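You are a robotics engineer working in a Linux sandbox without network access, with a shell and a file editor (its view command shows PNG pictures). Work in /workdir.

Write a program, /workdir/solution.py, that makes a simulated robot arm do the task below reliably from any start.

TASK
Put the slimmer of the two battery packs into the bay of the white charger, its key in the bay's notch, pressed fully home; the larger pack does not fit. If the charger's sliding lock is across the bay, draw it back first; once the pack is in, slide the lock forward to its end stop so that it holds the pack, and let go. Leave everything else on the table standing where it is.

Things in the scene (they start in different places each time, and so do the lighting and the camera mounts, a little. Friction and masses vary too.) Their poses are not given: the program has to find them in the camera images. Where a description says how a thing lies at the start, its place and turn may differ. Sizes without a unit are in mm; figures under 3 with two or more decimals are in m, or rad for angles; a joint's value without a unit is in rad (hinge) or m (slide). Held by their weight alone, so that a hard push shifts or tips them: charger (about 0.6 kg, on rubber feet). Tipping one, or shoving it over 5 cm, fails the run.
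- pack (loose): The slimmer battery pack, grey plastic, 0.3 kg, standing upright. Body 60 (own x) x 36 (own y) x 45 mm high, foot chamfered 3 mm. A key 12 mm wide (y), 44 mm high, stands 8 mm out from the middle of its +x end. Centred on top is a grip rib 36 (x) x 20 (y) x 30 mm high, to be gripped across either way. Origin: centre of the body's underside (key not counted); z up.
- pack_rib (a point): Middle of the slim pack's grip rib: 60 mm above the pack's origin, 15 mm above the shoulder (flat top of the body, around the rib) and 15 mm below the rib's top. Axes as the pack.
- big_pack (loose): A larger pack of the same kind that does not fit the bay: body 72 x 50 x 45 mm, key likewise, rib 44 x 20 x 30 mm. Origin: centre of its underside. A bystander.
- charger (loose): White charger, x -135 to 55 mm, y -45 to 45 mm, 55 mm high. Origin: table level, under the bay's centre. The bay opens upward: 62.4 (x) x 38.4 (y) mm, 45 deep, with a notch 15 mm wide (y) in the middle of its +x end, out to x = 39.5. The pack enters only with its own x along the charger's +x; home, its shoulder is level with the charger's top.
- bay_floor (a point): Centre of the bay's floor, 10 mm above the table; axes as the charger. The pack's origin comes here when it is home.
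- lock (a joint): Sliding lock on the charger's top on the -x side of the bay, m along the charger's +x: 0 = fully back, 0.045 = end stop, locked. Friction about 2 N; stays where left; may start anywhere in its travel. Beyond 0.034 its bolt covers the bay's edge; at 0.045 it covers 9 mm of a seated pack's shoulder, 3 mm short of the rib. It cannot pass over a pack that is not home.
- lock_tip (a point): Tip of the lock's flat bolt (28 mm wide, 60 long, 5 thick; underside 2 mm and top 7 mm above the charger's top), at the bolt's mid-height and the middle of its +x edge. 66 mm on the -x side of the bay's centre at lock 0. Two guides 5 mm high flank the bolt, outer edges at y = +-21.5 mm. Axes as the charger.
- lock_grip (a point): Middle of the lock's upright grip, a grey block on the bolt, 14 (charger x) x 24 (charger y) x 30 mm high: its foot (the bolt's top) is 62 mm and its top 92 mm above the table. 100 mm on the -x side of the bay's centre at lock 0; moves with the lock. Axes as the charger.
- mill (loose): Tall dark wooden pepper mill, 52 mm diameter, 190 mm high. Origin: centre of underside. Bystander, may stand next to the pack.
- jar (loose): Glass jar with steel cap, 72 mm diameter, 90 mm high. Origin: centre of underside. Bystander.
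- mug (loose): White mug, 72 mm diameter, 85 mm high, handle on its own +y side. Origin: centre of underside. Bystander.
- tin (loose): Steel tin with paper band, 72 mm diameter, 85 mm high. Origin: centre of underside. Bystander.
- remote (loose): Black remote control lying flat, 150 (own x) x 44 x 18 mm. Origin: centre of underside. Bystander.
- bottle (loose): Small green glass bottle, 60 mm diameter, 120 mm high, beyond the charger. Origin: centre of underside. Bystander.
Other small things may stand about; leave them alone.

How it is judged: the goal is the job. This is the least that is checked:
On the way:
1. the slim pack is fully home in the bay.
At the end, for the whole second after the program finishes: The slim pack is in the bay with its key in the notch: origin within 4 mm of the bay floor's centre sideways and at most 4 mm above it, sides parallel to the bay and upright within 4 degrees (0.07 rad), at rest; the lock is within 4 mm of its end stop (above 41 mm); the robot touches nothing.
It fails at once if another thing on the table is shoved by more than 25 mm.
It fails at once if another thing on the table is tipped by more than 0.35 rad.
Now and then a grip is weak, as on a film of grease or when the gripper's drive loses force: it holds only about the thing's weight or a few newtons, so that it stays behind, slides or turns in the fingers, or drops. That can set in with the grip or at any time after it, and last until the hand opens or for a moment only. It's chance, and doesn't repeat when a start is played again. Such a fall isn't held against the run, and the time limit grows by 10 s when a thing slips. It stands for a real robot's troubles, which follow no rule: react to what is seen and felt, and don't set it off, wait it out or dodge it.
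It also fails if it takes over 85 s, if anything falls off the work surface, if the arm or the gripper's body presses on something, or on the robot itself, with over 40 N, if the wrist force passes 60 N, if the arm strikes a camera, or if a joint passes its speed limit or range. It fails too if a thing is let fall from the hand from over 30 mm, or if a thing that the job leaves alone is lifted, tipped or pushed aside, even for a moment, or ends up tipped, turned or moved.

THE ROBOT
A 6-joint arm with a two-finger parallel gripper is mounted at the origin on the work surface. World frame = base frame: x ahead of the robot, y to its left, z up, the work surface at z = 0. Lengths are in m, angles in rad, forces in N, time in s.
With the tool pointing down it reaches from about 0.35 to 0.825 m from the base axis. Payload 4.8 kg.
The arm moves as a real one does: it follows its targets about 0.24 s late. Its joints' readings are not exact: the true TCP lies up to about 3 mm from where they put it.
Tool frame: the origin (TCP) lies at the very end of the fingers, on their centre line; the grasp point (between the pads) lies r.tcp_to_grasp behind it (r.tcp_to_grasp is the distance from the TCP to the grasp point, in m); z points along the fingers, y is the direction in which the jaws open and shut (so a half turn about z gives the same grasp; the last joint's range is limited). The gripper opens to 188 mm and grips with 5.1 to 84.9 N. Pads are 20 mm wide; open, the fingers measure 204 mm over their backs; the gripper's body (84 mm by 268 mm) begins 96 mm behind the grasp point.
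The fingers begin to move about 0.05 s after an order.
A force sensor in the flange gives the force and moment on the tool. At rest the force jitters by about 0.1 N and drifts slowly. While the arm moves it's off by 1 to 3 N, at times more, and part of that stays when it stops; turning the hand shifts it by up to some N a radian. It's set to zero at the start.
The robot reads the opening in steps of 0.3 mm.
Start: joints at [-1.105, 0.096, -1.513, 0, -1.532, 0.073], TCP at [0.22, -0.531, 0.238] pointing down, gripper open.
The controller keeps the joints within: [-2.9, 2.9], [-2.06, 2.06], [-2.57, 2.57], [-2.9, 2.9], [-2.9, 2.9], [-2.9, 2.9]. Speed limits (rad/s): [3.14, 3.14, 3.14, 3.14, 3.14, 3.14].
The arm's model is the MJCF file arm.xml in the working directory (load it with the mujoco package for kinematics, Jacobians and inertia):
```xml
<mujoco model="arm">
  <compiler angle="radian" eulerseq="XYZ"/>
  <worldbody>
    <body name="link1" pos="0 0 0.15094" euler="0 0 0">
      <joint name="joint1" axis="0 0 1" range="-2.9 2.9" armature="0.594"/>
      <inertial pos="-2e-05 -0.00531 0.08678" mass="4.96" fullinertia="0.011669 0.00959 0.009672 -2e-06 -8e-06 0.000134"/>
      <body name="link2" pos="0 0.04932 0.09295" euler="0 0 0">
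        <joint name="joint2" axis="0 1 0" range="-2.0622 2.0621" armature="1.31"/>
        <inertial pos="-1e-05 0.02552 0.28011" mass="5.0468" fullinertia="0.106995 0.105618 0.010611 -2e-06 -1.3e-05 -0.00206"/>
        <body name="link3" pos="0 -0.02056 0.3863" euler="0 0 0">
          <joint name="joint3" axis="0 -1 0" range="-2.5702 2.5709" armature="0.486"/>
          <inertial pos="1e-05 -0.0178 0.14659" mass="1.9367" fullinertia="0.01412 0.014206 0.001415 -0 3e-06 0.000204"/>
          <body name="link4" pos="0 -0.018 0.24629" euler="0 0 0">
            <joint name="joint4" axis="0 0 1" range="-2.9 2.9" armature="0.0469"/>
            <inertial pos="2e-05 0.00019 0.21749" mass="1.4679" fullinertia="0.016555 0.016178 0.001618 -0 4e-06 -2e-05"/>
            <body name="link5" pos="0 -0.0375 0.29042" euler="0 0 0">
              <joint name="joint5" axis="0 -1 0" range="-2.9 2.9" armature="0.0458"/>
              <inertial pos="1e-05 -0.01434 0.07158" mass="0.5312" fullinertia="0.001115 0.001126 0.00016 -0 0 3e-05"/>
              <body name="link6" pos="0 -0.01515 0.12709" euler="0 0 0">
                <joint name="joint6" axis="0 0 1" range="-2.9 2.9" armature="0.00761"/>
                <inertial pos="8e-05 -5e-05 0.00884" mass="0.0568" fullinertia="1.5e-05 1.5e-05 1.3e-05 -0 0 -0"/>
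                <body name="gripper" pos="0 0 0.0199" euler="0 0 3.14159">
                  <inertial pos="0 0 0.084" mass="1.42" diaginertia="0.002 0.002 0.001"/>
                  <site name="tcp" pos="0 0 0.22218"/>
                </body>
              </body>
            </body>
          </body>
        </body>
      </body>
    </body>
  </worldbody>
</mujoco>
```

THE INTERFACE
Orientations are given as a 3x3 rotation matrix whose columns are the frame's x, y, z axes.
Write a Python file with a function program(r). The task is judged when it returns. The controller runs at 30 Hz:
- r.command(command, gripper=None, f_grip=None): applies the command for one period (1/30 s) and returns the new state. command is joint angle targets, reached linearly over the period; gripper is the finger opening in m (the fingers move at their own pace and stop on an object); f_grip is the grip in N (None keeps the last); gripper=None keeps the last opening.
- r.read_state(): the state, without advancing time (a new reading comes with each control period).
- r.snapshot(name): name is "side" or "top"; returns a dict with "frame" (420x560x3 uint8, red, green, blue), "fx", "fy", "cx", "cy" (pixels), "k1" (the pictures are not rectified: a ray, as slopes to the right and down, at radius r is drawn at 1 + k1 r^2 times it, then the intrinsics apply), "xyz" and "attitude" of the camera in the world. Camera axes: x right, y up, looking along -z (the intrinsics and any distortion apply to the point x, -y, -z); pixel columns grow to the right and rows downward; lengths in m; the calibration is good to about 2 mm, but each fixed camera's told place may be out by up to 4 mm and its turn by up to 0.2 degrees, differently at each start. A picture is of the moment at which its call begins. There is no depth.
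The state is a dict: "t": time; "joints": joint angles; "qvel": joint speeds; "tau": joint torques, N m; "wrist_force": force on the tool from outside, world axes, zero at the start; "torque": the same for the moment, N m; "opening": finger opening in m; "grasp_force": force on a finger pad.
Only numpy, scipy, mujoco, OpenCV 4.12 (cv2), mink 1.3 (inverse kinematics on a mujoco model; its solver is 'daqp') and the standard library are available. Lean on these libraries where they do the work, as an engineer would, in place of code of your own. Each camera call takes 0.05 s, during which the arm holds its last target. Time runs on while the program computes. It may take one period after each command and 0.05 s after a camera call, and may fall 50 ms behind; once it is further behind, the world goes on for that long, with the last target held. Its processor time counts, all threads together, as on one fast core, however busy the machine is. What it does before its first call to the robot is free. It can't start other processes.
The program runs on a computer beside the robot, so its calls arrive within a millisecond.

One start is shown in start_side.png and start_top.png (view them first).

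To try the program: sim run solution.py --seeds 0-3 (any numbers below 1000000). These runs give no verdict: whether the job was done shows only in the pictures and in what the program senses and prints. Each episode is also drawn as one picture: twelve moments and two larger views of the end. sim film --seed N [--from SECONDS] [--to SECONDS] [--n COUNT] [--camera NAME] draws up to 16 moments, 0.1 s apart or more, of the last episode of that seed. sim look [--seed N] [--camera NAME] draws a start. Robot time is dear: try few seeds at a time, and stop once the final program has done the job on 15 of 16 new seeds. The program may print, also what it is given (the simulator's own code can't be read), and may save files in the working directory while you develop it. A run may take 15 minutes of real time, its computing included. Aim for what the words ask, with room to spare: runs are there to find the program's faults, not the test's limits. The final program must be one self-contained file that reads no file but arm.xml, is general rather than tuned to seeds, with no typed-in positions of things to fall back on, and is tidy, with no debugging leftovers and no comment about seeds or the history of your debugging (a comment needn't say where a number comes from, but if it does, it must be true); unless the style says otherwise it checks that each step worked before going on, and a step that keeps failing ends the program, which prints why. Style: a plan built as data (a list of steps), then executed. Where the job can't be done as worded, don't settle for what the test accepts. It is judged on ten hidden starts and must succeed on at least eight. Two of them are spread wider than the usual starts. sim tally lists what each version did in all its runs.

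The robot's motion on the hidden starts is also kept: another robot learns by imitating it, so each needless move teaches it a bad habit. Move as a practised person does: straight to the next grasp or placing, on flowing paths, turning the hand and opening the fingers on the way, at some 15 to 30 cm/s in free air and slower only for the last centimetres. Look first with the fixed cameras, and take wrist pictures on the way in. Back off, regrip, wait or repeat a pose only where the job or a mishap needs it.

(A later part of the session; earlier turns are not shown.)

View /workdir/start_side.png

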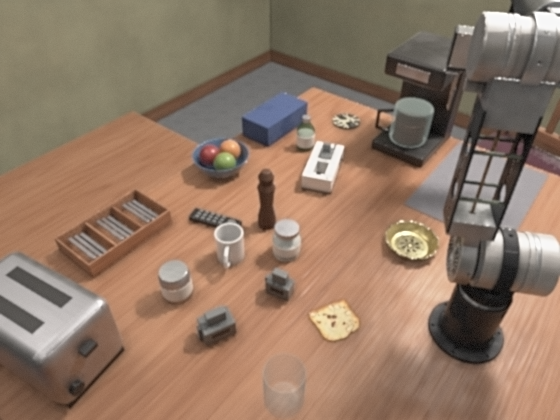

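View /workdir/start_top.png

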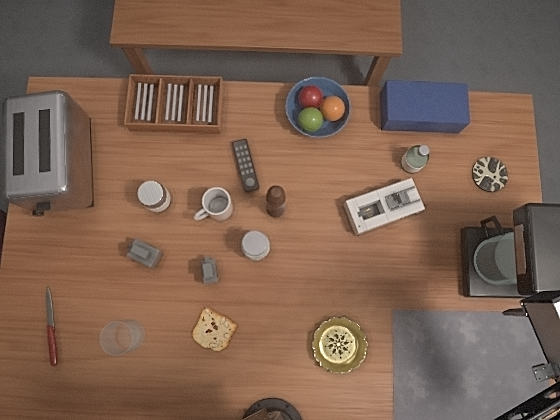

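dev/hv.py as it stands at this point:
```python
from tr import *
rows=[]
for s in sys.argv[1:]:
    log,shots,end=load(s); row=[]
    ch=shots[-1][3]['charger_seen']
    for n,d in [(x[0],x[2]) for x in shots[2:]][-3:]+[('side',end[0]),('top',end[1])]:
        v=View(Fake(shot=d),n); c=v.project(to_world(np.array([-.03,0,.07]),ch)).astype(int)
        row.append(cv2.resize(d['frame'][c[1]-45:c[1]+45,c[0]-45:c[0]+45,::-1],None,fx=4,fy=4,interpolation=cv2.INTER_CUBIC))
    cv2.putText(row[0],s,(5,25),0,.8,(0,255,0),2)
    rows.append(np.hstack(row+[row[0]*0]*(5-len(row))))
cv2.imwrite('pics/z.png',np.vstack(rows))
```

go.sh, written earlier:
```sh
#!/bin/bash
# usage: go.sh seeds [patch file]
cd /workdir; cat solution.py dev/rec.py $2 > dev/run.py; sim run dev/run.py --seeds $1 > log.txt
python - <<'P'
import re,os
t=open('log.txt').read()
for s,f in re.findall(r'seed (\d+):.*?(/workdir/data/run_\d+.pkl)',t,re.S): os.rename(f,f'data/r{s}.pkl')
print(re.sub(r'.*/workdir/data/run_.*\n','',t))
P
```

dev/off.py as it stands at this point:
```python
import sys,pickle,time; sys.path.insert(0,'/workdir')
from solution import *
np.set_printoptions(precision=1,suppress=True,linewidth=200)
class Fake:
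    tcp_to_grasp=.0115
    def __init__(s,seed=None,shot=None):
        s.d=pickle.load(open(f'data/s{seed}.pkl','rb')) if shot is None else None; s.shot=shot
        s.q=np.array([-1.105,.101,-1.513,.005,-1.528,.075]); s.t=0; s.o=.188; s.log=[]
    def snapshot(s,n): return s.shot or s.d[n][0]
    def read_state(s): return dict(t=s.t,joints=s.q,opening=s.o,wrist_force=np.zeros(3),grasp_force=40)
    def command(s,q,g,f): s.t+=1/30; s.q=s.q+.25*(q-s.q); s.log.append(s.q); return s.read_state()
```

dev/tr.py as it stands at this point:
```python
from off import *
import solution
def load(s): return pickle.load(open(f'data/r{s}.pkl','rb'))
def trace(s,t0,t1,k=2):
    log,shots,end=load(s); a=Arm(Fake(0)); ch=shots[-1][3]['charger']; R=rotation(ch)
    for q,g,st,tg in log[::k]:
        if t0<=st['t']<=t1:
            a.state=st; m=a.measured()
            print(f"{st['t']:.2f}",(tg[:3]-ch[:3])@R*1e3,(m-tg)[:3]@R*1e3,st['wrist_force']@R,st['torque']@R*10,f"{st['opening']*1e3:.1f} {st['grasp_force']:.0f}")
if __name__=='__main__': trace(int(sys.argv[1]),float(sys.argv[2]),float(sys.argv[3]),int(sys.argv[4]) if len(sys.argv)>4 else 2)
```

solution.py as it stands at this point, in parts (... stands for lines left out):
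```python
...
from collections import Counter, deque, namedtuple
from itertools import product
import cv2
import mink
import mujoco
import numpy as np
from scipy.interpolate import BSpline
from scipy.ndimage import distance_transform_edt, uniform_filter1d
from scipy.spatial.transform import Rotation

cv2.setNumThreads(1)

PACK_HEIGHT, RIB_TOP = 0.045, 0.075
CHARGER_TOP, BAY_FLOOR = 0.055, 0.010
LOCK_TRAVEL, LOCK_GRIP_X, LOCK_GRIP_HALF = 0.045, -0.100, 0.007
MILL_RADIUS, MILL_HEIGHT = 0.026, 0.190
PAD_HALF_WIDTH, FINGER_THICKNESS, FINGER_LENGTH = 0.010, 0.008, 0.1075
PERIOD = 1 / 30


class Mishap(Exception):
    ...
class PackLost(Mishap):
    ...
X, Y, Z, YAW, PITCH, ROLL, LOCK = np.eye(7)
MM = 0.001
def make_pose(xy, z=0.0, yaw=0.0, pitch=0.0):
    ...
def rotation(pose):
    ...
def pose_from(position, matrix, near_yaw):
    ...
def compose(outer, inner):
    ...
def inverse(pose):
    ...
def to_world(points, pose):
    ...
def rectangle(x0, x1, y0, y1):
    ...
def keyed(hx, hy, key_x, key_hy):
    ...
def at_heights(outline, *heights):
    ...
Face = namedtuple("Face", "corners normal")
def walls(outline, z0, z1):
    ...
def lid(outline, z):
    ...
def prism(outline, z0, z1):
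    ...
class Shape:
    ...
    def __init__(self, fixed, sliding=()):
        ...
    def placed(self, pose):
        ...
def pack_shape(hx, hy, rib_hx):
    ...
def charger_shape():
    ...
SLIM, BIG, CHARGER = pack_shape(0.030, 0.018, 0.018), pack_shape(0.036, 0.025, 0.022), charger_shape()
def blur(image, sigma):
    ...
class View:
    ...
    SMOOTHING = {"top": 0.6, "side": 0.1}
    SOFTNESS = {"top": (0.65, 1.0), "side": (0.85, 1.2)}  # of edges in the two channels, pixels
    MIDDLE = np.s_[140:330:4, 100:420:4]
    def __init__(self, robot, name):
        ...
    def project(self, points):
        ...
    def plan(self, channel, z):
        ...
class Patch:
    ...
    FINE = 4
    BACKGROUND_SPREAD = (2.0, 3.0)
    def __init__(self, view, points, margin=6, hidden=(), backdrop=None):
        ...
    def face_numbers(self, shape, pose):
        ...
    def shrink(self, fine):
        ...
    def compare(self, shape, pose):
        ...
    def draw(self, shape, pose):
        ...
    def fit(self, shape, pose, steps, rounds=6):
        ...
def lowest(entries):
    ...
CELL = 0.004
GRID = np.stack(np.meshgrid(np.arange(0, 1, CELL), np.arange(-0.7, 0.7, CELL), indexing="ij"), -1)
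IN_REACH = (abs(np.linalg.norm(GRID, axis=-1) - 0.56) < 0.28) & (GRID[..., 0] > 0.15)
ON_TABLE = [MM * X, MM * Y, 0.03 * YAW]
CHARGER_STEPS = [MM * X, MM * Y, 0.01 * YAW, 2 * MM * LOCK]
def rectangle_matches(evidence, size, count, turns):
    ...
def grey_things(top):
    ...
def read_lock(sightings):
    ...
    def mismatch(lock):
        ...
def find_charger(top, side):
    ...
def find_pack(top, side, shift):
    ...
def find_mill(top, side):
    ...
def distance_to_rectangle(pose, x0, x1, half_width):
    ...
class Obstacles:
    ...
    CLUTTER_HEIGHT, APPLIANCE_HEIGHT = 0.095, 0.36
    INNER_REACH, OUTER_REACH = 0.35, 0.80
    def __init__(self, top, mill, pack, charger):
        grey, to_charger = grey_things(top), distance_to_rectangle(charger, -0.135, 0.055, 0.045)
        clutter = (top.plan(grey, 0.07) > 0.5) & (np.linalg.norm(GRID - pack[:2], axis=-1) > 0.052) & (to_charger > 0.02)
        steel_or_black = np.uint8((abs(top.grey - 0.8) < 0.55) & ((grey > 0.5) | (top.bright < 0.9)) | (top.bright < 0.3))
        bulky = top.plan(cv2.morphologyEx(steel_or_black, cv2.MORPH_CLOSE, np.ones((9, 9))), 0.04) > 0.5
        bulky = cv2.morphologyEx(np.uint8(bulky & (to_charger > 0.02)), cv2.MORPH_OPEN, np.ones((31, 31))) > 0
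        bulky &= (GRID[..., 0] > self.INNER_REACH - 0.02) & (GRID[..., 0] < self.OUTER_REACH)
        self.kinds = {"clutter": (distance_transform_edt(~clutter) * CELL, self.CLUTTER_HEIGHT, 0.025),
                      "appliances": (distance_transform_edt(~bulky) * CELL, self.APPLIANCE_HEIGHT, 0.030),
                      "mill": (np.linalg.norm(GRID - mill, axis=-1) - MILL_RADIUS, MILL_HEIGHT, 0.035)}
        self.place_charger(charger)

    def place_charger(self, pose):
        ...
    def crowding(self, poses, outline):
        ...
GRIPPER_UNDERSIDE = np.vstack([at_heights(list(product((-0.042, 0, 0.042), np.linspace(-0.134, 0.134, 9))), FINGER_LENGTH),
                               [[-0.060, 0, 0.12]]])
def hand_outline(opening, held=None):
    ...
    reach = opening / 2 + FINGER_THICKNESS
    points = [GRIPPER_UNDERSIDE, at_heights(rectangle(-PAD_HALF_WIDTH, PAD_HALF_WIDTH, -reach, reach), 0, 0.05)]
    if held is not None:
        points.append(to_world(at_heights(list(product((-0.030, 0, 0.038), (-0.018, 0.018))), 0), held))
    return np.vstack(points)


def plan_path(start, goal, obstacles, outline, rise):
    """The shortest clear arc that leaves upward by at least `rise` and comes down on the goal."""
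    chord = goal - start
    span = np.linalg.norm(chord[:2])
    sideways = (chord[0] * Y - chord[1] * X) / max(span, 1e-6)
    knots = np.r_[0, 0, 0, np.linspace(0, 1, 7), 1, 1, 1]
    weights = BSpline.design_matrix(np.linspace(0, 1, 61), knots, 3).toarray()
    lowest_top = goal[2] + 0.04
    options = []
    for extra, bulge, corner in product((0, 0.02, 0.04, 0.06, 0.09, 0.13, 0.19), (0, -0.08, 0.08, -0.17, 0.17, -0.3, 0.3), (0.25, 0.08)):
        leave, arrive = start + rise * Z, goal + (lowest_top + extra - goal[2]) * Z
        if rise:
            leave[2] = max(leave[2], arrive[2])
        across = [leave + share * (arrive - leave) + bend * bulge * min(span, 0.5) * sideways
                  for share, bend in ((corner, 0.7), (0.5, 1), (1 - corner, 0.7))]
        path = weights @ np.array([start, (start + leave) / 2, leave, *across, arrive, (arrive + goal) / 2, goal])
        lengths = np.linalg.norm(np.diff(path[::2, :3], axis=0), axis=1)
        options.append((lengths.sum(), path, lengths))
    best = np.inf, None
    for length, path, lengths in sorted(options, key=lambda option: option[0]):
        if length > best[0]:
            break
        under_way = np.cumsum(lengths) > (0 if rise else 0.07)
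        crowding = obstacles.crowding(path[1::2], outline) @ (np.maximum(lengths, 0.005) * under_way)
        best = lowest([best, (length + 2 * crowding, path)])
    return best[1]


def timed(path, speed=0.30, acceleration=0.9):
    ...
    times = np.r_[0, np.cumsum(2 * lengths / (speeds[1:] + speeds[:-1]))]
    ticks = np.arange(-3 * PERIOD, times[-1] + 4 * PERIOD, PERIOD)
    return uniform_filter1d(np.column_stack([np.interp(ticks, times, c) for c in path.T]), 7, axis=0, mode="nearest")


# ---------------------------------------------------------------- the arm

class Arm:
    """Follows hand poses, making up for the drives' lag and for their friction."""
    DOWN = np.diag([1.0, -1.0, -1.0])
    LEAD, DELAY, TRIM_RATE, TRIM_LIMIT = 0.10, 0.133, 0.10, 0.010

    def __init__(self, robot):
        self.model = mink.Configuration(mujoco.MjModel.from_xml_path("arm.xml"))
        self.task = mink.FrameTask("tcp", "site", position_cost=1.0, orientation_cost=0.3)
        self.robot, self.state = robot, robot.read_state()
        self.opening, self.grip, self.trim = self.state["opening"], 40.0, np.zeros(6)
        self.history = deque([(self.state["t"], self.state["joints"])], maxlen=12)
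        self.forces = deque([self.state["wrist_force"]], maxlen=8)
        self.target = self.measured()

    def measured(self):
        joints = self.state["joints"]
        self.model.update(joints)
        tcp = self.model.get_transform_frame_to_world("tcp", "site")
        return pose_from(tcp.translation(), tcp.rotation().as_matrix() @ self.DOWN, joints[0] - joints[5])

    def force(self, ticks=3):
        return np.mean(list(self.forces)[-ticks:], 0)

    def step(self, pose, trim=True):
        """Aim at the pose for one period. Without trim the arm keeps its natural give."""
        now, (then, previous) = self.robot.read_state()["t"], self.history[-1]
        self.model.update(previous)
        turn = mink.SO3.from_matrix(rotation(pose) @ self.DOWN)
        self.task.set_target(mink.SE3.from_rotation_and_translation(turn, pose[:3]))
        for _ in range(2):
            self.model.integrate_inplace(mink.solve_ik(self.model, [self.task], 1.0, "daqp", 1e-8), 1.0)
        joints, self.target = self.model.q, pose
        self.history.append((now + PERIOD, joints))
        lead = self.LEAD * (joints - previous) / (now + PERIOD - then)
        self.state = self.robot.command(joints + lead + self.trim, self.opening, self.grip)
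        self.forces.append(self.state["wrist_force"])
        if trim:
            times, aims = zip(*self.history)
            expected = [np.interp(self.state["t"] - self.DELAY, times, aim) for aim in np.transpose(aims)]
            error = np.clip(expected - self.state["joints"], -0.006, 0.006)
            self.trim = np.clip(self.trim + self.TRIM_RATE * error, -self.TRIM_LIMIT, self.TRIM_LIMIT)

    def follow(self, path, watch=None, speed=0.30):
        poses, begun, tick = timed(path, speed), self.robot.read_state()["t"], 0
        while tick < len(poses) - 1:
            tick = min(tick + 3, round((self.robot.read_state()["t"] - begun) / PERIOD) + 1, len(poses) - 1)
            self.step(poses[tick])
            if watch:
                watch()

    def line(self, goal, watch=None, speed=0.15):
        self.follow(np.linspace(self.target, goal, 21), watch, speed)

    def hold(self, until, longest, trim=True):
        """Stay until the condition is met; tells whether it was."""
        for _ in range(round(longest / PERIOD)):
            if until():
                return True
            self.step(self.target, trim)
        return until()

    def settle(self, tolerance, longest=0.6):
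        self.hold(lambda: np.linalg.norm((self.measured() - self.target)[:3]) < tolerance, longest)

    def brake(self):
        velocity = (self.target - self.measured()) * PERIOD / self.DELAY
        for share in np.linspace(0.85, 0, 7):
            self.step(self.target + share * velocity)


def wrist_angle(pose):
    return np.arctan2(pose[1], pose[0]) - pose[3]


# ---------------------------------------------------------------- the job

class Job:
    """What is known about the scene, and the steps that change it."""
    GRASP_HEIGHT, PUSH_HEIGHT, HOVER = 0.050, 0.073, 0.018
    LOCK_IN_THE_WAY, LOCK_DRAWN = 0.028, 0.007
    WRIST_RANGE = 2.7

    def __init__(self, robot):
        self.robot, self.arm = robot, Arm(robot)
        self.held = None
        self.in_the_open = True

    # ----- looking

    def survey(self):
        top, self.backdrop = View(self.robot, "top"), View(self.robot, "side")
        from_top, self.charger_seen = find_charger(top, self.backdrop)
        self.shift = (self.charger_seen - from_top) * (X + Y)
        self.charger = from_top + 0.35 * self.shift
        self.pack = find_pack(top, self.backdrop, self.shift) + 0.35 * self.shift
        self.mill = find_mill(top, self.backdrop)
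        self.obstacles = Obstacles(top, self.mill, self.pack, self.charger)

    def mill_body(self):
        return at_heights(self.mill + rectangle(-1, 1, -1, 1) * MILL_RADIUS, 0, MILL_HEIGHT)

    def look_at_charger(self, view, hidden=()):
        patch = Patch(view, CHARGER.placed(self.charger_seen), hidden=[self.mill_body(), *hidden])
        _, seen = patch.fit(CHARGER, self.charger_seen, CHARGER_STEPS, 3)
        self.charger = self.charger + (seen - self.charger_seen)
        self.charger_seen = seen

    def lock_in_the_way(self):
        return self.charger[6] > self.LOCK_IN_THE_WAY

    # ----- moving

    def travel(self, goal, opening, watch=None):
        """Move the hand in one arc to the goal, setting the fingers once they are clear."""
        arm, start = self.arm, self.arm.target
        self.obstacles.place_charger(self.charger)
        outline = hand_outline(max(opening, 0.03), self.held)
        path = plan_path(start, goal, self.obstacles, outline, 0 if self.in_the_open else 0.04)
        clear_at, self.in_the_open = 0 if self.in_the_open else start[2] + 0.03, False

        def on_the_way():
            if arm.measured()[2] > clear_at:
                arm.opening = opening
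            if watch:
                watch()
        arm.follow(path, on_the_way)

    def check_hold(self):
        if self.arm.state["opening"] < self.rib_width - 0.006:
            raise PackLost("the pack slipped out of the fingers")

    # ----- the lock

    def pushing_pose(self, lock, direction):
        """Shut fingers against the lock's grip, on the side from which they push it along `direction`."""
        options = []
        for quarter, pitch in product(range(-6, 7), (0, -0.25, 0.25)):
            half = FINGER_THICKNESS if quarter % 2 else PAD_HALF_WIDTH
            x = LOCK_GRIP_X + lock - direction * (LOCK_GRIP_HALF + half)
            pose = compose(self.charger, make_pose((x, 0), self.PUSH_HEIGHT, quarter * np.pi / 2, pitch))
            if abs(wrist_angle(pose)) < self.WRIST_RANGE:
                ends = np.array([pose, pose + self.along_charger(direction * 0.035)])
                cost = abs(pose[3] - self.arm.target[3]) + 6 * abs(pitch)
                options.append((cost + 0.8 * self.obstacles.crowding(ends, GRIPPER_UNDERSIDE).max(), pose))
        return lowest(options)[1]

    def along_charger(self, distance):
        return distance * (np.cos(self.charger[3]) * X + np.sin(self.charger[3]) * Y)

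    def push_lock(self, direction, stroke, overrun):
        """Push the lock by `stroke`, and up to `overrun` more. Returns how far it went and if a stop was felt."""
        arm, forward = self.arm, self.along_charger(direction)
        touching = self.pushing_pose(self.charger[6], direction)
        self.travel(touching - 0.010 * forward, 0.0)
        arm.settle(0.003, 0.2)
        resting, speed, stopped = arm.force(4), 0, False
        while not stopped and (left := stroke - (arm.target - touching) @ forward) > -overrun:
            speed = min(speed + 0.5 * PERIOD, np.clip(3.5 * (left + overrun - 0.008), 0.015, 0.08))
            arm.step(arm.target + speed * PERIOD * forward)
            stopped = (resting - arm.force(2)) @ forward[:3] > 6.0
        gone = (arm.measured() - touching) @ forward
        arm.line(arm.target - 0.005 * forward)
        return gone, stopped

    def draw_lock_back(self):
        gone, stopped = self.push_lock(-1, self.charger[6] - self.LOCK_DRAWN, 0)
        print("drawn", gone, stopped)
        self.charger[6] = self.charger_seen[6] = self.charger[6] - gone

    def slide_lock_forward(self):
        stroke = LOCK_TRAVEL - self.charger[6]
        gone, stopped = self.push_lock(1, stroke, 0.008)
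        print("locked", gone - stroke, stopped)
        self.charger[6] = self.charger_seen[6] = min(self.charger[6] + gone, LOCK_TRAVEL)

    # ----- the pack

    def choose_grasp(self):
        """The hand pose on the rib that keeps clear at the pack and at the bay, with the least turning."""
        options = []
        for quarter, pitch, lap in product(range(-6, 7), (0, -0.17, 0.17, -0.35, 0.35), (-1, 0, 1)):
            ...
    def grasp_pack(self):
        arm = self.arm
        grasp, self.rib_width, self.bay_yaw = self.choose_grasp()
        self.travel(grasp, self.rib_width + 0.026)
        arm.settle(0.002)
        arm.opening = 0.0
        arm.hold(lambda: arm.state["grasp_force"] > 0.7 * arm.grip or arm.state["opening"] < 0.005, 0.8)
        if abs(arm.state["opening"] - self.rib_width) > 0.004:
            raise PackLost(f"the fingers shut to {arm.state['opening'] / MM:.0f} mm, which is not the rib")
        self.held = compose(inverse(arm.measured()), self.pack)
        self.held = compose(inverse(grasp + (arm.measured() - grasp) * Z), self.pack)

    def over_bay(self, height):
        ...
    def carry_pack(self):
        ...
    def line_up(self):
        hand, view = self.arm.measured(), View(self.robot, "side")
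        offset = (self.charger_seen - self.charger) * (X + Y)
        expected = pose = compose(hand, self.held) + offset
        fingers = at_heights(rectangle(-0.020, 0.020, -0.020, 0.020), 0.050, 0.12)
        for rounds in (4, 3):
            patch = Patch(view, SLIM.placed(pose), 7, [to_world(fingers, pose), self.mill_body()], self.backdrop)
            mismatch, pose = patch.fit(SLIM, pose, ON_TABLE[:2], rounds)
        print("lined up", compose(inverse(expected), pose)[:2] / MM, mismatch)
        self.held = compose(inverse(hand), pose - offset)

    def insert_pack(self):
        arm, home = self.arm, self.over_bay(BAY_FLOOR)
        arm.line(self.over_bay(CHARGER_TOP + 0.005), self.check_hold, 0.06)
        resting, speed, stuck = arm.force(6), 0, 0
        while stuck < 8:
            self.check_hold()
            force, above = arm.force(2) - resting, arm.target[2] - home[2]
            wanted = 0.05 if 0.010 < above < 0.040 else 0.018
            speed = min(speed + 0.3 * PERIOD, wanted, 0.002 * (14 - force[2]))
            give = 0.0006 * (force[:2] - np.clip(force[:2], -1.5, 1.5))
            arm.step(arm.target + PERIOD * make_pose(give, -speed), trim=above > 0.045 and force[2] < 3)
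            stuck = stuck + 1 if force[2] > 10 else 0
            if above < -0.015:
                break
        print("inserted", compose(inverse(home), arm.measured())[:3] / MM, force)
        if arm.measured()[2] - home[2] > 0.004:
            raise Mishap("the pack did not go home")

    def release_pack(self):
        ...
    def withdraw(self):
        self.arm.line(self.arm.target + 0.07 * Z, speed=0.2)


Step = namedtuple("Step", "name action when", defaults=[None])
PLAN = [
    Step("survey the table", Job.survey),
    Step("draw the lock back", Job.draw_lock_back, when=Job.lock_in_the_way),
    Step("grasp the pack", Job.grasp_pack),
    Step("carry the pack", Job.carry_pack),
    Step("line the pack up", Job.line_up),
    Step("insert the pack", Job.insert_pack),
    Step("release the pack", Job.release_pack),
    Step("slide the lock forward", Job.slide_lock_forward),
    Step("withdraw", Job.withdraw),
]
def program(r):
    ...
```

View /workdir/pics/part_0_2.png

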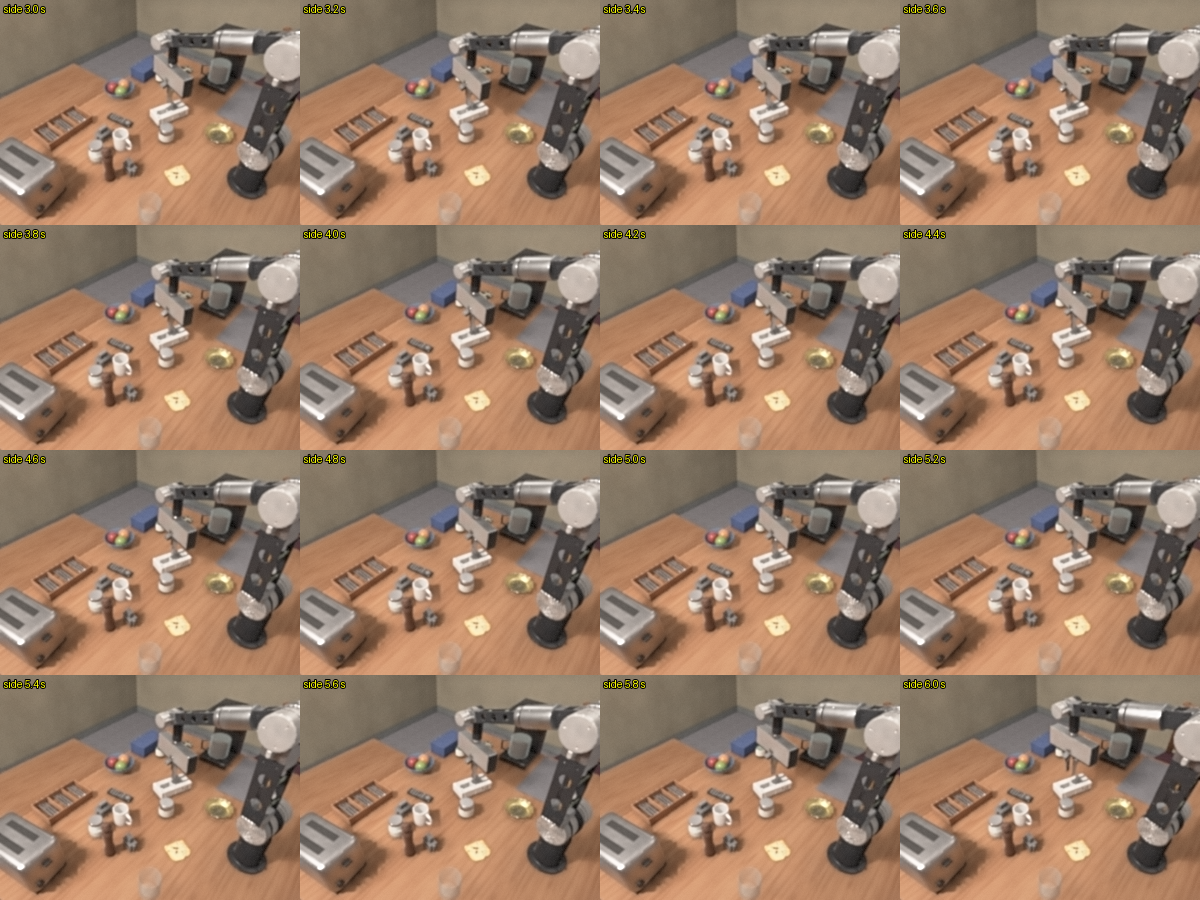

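```bash
cd /workdir; python - <<'E'
s=open('solution.py').read()
a=s.index('class Arm'); b=s.index('def wrist_angle')
s=s[:a]+'''class Arm:
    """Follows hand poses, leading the drives to take back part of their lag."""
    DOWN = np.diag([1.0, -1.0, -1.0])
    LEAD, DELAY = 0.10, 0.135

    def __init__(self, robot):
        self.model = mink.Configuration(mujoco.MjModel.from_xml_path("arm.xml"))
        self.task = mink.FrameTask("tcp", "site", position_cost=1.0, orientation_cost=0.3)
        self.robot, self.state = robot, robot.read_state()
        self.joints, self.opening, self.grip = self.state["joints"], self.state["opening"], 40.0
        self.forces = deque([self.state["wrist_force"]], maxlen=8)
        self.target = self.measured()
        self.velocity = np.zeros_like(self.target)

    def measured(self):
        joints = self.robot.read_state()["joints"]
        self.model.update(joints)
        tcp = self.model.get_transform_frame_to_world("tcp", "site")
        return pose_from(tcp.translation(), tcp.rotation().as_matrix() @ self.DOWN, joints[0] - joints[5])

    def force(self, ticks):
        return np.mean(list(self.forces)[-ticks:], 0)

    def step(self, pose):
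        """Aim at the pose for one period."""
        elapsed = self.robot.read_state()["t"] - self.state["t"] + PERIOD
        self.model.update(self.joints)
        turn = mink.SO3.from_matrix(rotation(pose) @ self.DOWN)
        self.task.set_target(mink.SE3.from_rotation_and_translation(turn, pose[:3]))
        for _ in range(2):
            self.model.integrate_inplace(mink.solve_ik(self.model, [self.task], 1.0, "daqp", 1e-8), 1.0)
        lead = self.LEAD * (self.model.q - self.joints) / elapsed
        self.joints, self.velocity, self.target = self.model.q, (pose - self.target) / elapsed, pose
        self.state = self.robot.command(self.joints + lead, self.opening, self.grip)
        self.forces.append(self.state["wrist_force"])

    def follow(self, path, watch=None, speed=0.30):
        """Run along the path, calling `watch` each period; a mishap that it raises brakes the arm."""
        poses, begun, tick = timed(path, speed), self.robot.read_state()["t"], 0
        while tick < len(poses) - 1:
            tick = min(tick + 3, round((self.robot.read_state()["t"] - begun) / PERIOD) + 1, len(poses) - 1)
            self.step(poses[tick])
            try:
                if watch:
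                    watch()
            except Mishap:
                for _ in range(5):
                    self.step(self.target + 0.6 * PERIOD * self.velocity)
                raise

    def line(self, goal, watch=None, speed=0.15):
        self.follow(np.linspace(self.target, goal, 21), watch, speed)

    def hold(self, until, longest):
        """Stay until the condition is met; tells whether it was."""
        for _ in range(round(longest / PERIOD)):
            if until():
                return True
            self.step(self.target)
        return until()

    def settle(self, tolerance, longest):
        self.hold(lambda: np.linalg.norm((self.measured() - self.target)[:3]) < tolerance, longest)


'''+s[b:]
a=s.index('    def pushing_pose'); b=s.index('    # ----- the pack')
s=s[:a]+'''    def on_the_bolt(self, direction):
        """The pose with shut fingers on the bolt, next to the lock's grip, ready to push it along `direction`."""
        options = []
        for quarter, pitch in product(range(-6, 7), (0, -0.25, 0.25)):
            half = FINGER_THICKNESS if quarter % 2 else PAD_HALF_WIDTH + 0.03 * abs(pitch)
            x = LOCK_GRIP_X + self.charger[6] - direction * (LOCK_GRIP_HALF + half + self.FINGER_GAP)
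            pose = compose(self.charger, make_pose((x, 0), BOLT_TOP + PAD_HALF_WIDTH * abs(pitch), quarter * np.pi / 2, pitch))
            if abs(wrist_angle(pose)) < self.WRIST_RANGE:
                ends = np.array([pose, pose + direction * 0.035 * self.charger_axis()])
                cost = abs(pose[3] - self.arm.target[3]) + 10 * abs(pitch)
                options.append((cost + 0.8 * self.obstacles.crowding(ends, GRIPPER_UNDERSIDE).max(), pose))
        return lowest(options)[1]

    def charger_axis(self):
        return np.cos(self.charger[3]) * X + np.sin(self.charger[3]) * Y

    def slide_lock(self, end):
        """Slide the lock until its stop is felt, bearing down so that the charger stays where it is."""
        arm, direction = self.arm, 1 if end else -1
        forward, stroke = direction * self.charger_axis(), abs(end - self.charger[6])
        start = self.on_the_bolt(direction)
        self.travel(start + 0.004 * Z, 0.0)
        resting, speed, bearing, stopped, gone = arm.force(3), 0, False, False, 0
        while not stopped and gone < stroke + self.FINGER_GAP + 0.008 and arm.target[2] > start[2] - 0.015:
            force = arm.force(2) - resting
            bearing = bearing or force[2] > 0.5 * self.BEARING_FORCE
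            sinking = (0.0009 if bearing else 0.002) * (self.BEARING_FORCE - force[2])
            if bearing:
                speed = min(speed + 0.3 * PERIOD, np.clip(4 * (stroke - gone), 0.018, 0.06))
            arm.step(arm.target + PERIOD * (speed * forward - sinking * Z))
            gone = (arm.target - start) @ forward
            stopped = gone > 0.006 and -(arm.force(3) - resting) @ forward[:3] > self.STOP_FORCE
        gone = (arm.measured() - start) @ forward
        print("lock", (gone - stroke) / MM, stopped)
        self.charger[6] = self.charger_seen[6] = end
        self.leave_by = -0.008 * forward

    def draw_lock_back(self):
        self.slide_lock(0)

    def slide_lock_forward(self):
        self.slide_lock(LOCK_TRAVEL)

'''+s[b:]
s=s.replace("    GRASP_HEIGHT, PUSH_HEIGHT, HOVER = 0.050, 0.073, 0.018\n    LOCK_IN_THE_WAY, LOCK_DRAWN = 0.028, 0.007\n","    GRASP_HEIGHT, HOVER = 0.050, 0.018\n    LOCK_IN_THE_WAY, FINGER_GAP = 0.028, 0.007\n    BEARING_FORCE, STOP_FORCE = 12.0, 5.5\n")
s=s.replace("CHARGER_TOP, BAY_FLOOR = 0.055, 0.010","CHARGER_TOP, BAY_FLOOR, BOLT_TOP = 0.055, 0.010, 0.062")
s=s.replace("        self.in_the_open = True\n","        self.leave_by = None\n")
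s=s.replace('''0 if self.in_the_open else 0.04)
        clear_at, self.in_the_open = 0 if self.in_the_open else start[2] + 0.03, False
''','''self.leave_by)
        clear_at = 0 if self.leave_by is None else start[2] + 0.033
        self.leave_by = 0 * X
''')
s=s.replace('''outline, rise):
    """The shortest clear arc that leaves upward by at least `rise` and comes down on the goal."""''','''outline, leave_by):
    """The shortest clear arc that comes down on the goal.

    It first rises, leaning by `leave_by`; if that is None the hand is in the open and sets off directly.
    """''')
s=s.replace('''        leave, arrive = start + rise * Z, goal + (lowest_top + extra - goal[2]) * Z
        if rise:
            leave[2] = max(leave[2], arrive[2])
''','''        leave, arrive = start, goal + (0.04 + extra) * Z
        if leave_by is not None:
            leave = start + 2 * leave_by + max(0.04, arrive[2] - start[2]) * Z
''').replace("    lowest_top = goal[2] + 0.04\n","").replace("(0 if rise else 0.07)","(0.07 if leave_by is None else 0)")
s=s.replace("arm.settle(0.002)","arm.settle(0.003, 0.4)").replace("        self.held = compose(inverse(arm.measured()), self.pack)\n","")
s=s.replace(", trim=above > 0.045 and force[2] < 3)",")")
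s=s.replace("self.arm.line(self.arm.target + 0.07 * Z, speed=0.2)","self.arm.line(self.arm.target + 0.06 * Z + 2 * self.leave_by, speed=0.2)")
s=s.replace('''        offset = (self.charger_seen - self.charger) * (X + Y)
        expected = pose = compose(hand, self.held) + offset
        fingers = at_heights(rectangle(-0.020, 0.020, -0.020, 0.020), 0.050, 0.12)
''','''        offset = (self.charger_seen - self.charger) * (X + Y)
        expected = pose = compose(hand, self.held) + offset
        fingers = at_heights(rectangle(-0.020, 0.020, -0.020, 0.020), 0.050, 0.12)
        before = self.charger
        self.look_at_charger(view, [BIG.placed(pose), to_world(fingers, pose)])
        print("charger moved", compose(inverse(before), self.charger)[:4] / MM, self.charger[6] / MM)
''').replace("CHARGER_STEPS, 3)","CHARGER_STEPS[:3], 5)")
s=s.replace("        self.charger = self.charger + (seen - self.charger_seen)","        self.charger = self.charger + (seen - self.charger_seen) * (1 - YAW)")
s=s.replace("((grey > 0.5) | (top.bright < 0.9))","((grey > 0.5) | (top.bright < 1.1))")
open('solution.py','w').write(s)
s=open('dev/off.py').read()
s=s.replace("    def command","    def set(s,st): s.q=st['joints']; return s\n    def command");open('dev/off.py','w').write(s)
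s=open('dev/tr.py').read().replace("a.state=st","a.robot.set(st)");open('dev/tr.py','w').write(s)
E
cat > dev/p_home.py <<'E'
_rel=Job.release_pack
def _r(self):
    self.robot.snapshot('side'); _rel(self)
PLAN=[s._replace(action=_r) if s.action is _rel else s for s in PLAN]
E
dev/go.sh 2-5 dev/p_home.py; python dev/hv.py 2 3 4 5;  python dev/tr.py 2 3.0 5.6
```

View /workdir/pics/z.png

```text
seed 2: ran (20.9 s, 0.6 s of it while the program computed)
  peaks (forces smoothed over 0.04 s; joint_speed as a share of its limit): {'wrist_N': 25.14, 'joint_speed': 0.52}
  printed:
      0.0 s: survey the table
      0.7 s: draw the lock back
    lock 4.2480146405590515 True
      5.2 s: grasp the pack
      8.8 s: carry the pack
     11.6 s: line the pack up
    charger moved [-0.94 -0.18  0.    0.  ] 0.0
    lined up [ 1.95 -2.19] 193.07166
     11.7 s: insert the pack
    inserted [ 0.23 -0.28 -0.23] [-14.62   2.47  23.66]
     14.9 s: release the pack
     15.1 s: slide the lock forward
    lock 0.1586713474370921 True
     18.8 s: withdraw
    end 19.5
seed 3: ran (19.77 s, 0.53 s of it while the program computed)
  peaks (forces smoothed over 0.04 s; joint_speed as a share of its limit): {'wrist_N': 21.17, 'joint_speed': 0.61}
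  printed:
      0.0 s: survey the table
      0.6 s: draw the lock back
    lock 0.0640708683623363 True
      4.6 s: grasp the pack
      7.4 s: carry the pack
     10.3 s: line the pack up
    charger moved [-1.2   0.24  0.    0.  ] 0.0
    lined up [-9.57 -4.69] 200.66364
     10.3 s: insert the pack
    inserted [ 0.33 -0.79  0.21] [-0.78  0.51 17.03]
     13.8 s: release the pack
     14.0 s: slide the lock forward
    lock 0.007845082698181016 True
     17.6 s: withdraw
    end 18.4
seed 4: ran (19.65 s, 0.75 s of it while the program computed)
  peaks (forces smoothed over 0.04 s; joint_speed as a share of its limit): {'wrist_N': 27.19, 'joint_speed': 0.37}
  printed:
      0.0 s: survey the table
      0.8 s: draw the lock back
    lock -1.329813792932004 True
      5.0 s: grasp the pack
      7.8 s: carry the pack
     10.4 s: line the pack up
    charger moved [-1.94 -0.04  0.    0.  ] 0.0
    lined up [0.09 3.46] 317.88376
     10.5 s: insert the pack
    inserted [-0.43  0.43  0.2 ] [-2.54  5.23 19.7 ]
     13.8 s: release the pack
     14.0 s: slide the lock forward
    lock 0.05503732653214938 True
     17.5 s: withdraw
    end 18.2
seed 5: ran (19.28 s, 0.55 s of it while the program computed)
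  peaks (forces smoothed over 0.04 s; joint_speed as a share of its limit): {'wrist_N': 21.95, 'joint_speed': 0.51}
  printed:
      0.0 s: survey the table
      0.7 s: draw the lock back
    lock -0.7925368992564643 True
      4.8 s: grasp the pack
      7.5 s: carry the pack
     10.1 s: line the pack up
    charger moved [-0.61  0.47  0.    0.  ] 0.0
    lined up [-1.34  2.43] 136.19023
     10.1 s: insert the pack
    inserted [ 0.16 -0.39  0.2 ] [-5.7   1.82 19.4 ]
     13.4 s: release the pack
     13.6 s: slide the lock forward
    lock -0.34205804524889416 True
     17.1 s: withdraw
    end 17.9
seed 2 drawn, picture: /workdir/pics/film_56_2.png
seed 3 drawn, picture: /workdir/pics/film_56_3.png
seed 4 drawn, picture: /workdir/pics/film_56_4.png
seed 5 drawn, picture: /workdir/pics/film_56_5.png
4 run

3.00 [-40.4   0.5  81.1] [-1.5  5.  20.7] [-1.4  0.4  0.3] [ 0.4 -0.7  0.3] 0.6 0
3.07 [-40.1   0.2  73.4] [ 1.3  0.9 19.9] [-0.9  1.   0.9] [-0.2 -0.7  0.3] 0.6 0
3.13 [-40.1   0.2  69. ] [ 2.1 -1.1 15.5] [-1.1 -0.3  0.8] [-0.2 -0.2  0.2] 0.6 0
3.20 [-40.1   0.2  66.9] [ 1.9 -0.7  9.6] [-2.1  1.  -0.4] [ 0.2 -0.1  0.3] 0.6 0
3.27 [-40.1   0.2  66. ] [ 1.6 -0.6  5.5] [-1.9  0.6 -0.4] [ 0.2 -0.2  0.2] 0.6 0
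3.33 [-40.1   0.2  65.2] [ 1.5 -0.5  3.6] [-1.7 -0.2  0.2] [ 0.2 -0.   0.2] 0.6 0
3.40 [-40.1   0.2  63.7] [ 1.4 -0.5  3.7] [-1.3  0.2  0.6] [ 0.3 -0.1  0.1] 0.6 0
3.47 [-40.1   0.2  62.2] [ 1.3 -0.6  3.8] [-1.6  0.7  0.7] [ 0.1 -0.1  0.3] 0.6 0
3.53 [-40.1   0.2  60.8] [ 1.2 -0.3  3.5] [-1.3 -0.4  0.6] [ 0.2 -0.1  0.4] 0.6 0
3.60 [-40.1   0.2  59.3] [ 1.2 -0.2  3.3] [-1.6  0.3  1.1] [ 0.3 -0.1  0.2] 0.6 0
3.67 [-40.1   0.2  57.9] [ 1.1 -0.1  3.1] [-2.2  0.2  0.8] [ 0.2 -0.1  0.3] 0.6 0
3.73 [-40.1   0.2  56.6] [ 1.1 -0.1  3.7] [-1.4  0.8  6.2] [ 0.5 -1.   0.2] 0.6 3
3.80 [-41.1   0.2  56.4] [ 2.  -0.1  3.9] [-0.3  0.9 12. ] [ 1.1 -2.8  0.2] 0.6 6
3.87 [-43.4   0.2  56.4] [ 4.3 -0.1  3.8] [ 0.8  1.2 14.1] [ 1.7 -5.7  0.2] 0.6 7
3.93 [-47.1   0.2  56.5] [ 6.9 -0.1  3.7] [ 1.4  1.1 15.5] [ 1.9 -5.7  0.2] 0.6 7
4.00 [-51.1   0.2  56.7] [ 8.5 -0.1  3.4] [ 2.3  2.3 18.1] [ 5.  -6.   0.1] 0.6 9
4.07 [-55.1   0.2  57.1] [ 9.1 -0.2  2.9] [ 1.4  3.1 21.4] [ 9.8 -5.8  0.1] 0.6 11
4.13 [-59.1   0.2  57.7] [ 9.3 -0.2  2.2] [ 0.6  6.5 25.7] [13.8 -5.8  0.1] 0.6 13
4.20 [-62.9   0.2  58.5] [ 9.3 -0.2  1.5] [ 1.4  6.2 23.9] [12.  -5.8  0. ] 0.6 12
4.27 [-65.9   0.2  59.2] [ 8.3 -0.2  0.8] [ 1.6  3.5 20. ] [ 9.3 -5.7  0.1] 0.6 10
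4.33 [-68.2   0.2  59.7] [ 7.  -0.2  0.4] [ 1.4  2.1 16.7] [ 6.5 -5.4  0. ] 0.6 9
4.40 [-69.9   0.2  60. ] [ 5.7 -0.1  0.1] [ 1.   2.1 14.5] [ 4.1 -5.3  0. ] 0.6 7
4.47 [-71.2   0.2  60.2] [ 4.7 -0.1 -0. ] [ 1.7  1.9 13.1] [ 2.3 -5.4  0.1] 0.6 6
4.53 [-72.4   0.2  60.3] [ 4.1 -0.1 -0.1] [ 0.9  1.8 12.5] [ 1.2 -5.3  0.1] 0.6 6
4.60 [-73.6   0.2  60.4] [ 3.9 -0.1 -0.1] [ 1.2  0.6 11.8] [ 0.6 -5.4  0.1] 0.6 6
4.67 [-74.8   0.2  60.4] [ 3.8 -0.1 -0.2] [ 1.2  0.5 11.7] [ 0.6 -5.3  0.1] 0.6 6
4.73 [-76.    0.2  60.4] [ 3.8 -0.1 -0.2] [ 1.2 -0.  11.8] [ 0.6 -5.3  0.1] 0.6 6
4.80 [-77.2   0.2  60.4] [ 3.8 -0.1 -0.2] [ 1.5  0.3 10.8] [ 0.5 -5.3 -0. ] 0.6 6
4.87 [-78.4   0.2  60.3] [ 3.8 -0.2 -0.1] [ 1.2  0.4 11. ] [ 0.6 -5.4  0.1] 0.6 6
4.93 [-79.6   0.2  60.3] [ 3.8 -0.1 -0.1] [ 0.9  0.8 11. ] [ 0.5 -5.4  0.1] 0.6 6
5.00 [-80.8   0.2  60.3] [ 3.8 -0.1 -0. ] [ 1.   0.9 10.2] [ 0.5 -5.3  0. ] 0.6 6
5.07 [-82.    0.2  60.2] [ 3.8 -0.1  0. ] [ 0.9  0.9 10.9] [ 0.4 -5.3  0.1] 0.6 6
5.13 [-83.2   0.2  60.1] [ 4.  -0.2  0.1] [ 2.5  1.  11.6] [  0.9 -10.1   0.1] 0.6 6
5.20 [-84.4   0.2  60.1] [ 5.1 -0.2  0.1] [ 7.1  1.5 11.7] [  2.4 -19.9  -0.1] 0.6 6
5.27 [-84.2   0.2  61.1] [ 4.8 -0.2 -0.9] [ 8.6  1.6 12.4] [  3. -24.  -0.] 0.6 6
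5.33 [-83.7   0.2  63.4] [ 4.  -0.2 -3.2] [ 7.2  1.6 10.4] [  2.5 -20.2  -0.1] 0.6 5
5.40 [-82.8   0.2  67.7] [ 2.7 -0.3 -7.4] [5.4 1.8 6.3] [  1.8 -15.4   0.1] 0.6 3
5.47 [-81.    0.3  75.3] [ -0.6  -0.  -14.6] [-2.2 -0.5 -0.9] [-1.1  0.6  0.3] 0.6 0
5.53 [-78.3   0.6  85.5] [ -5.   3. -22.] [-1.6  1.9 -2.1] [ 0.1 -0.   0.1] 0.6 0
5.60 [-74.4   1.4  97.5] [-10.1   4.7 -26.1] [-0.3  1.6 -1.1] [0.2 0.  0.2] 0.6 0
```

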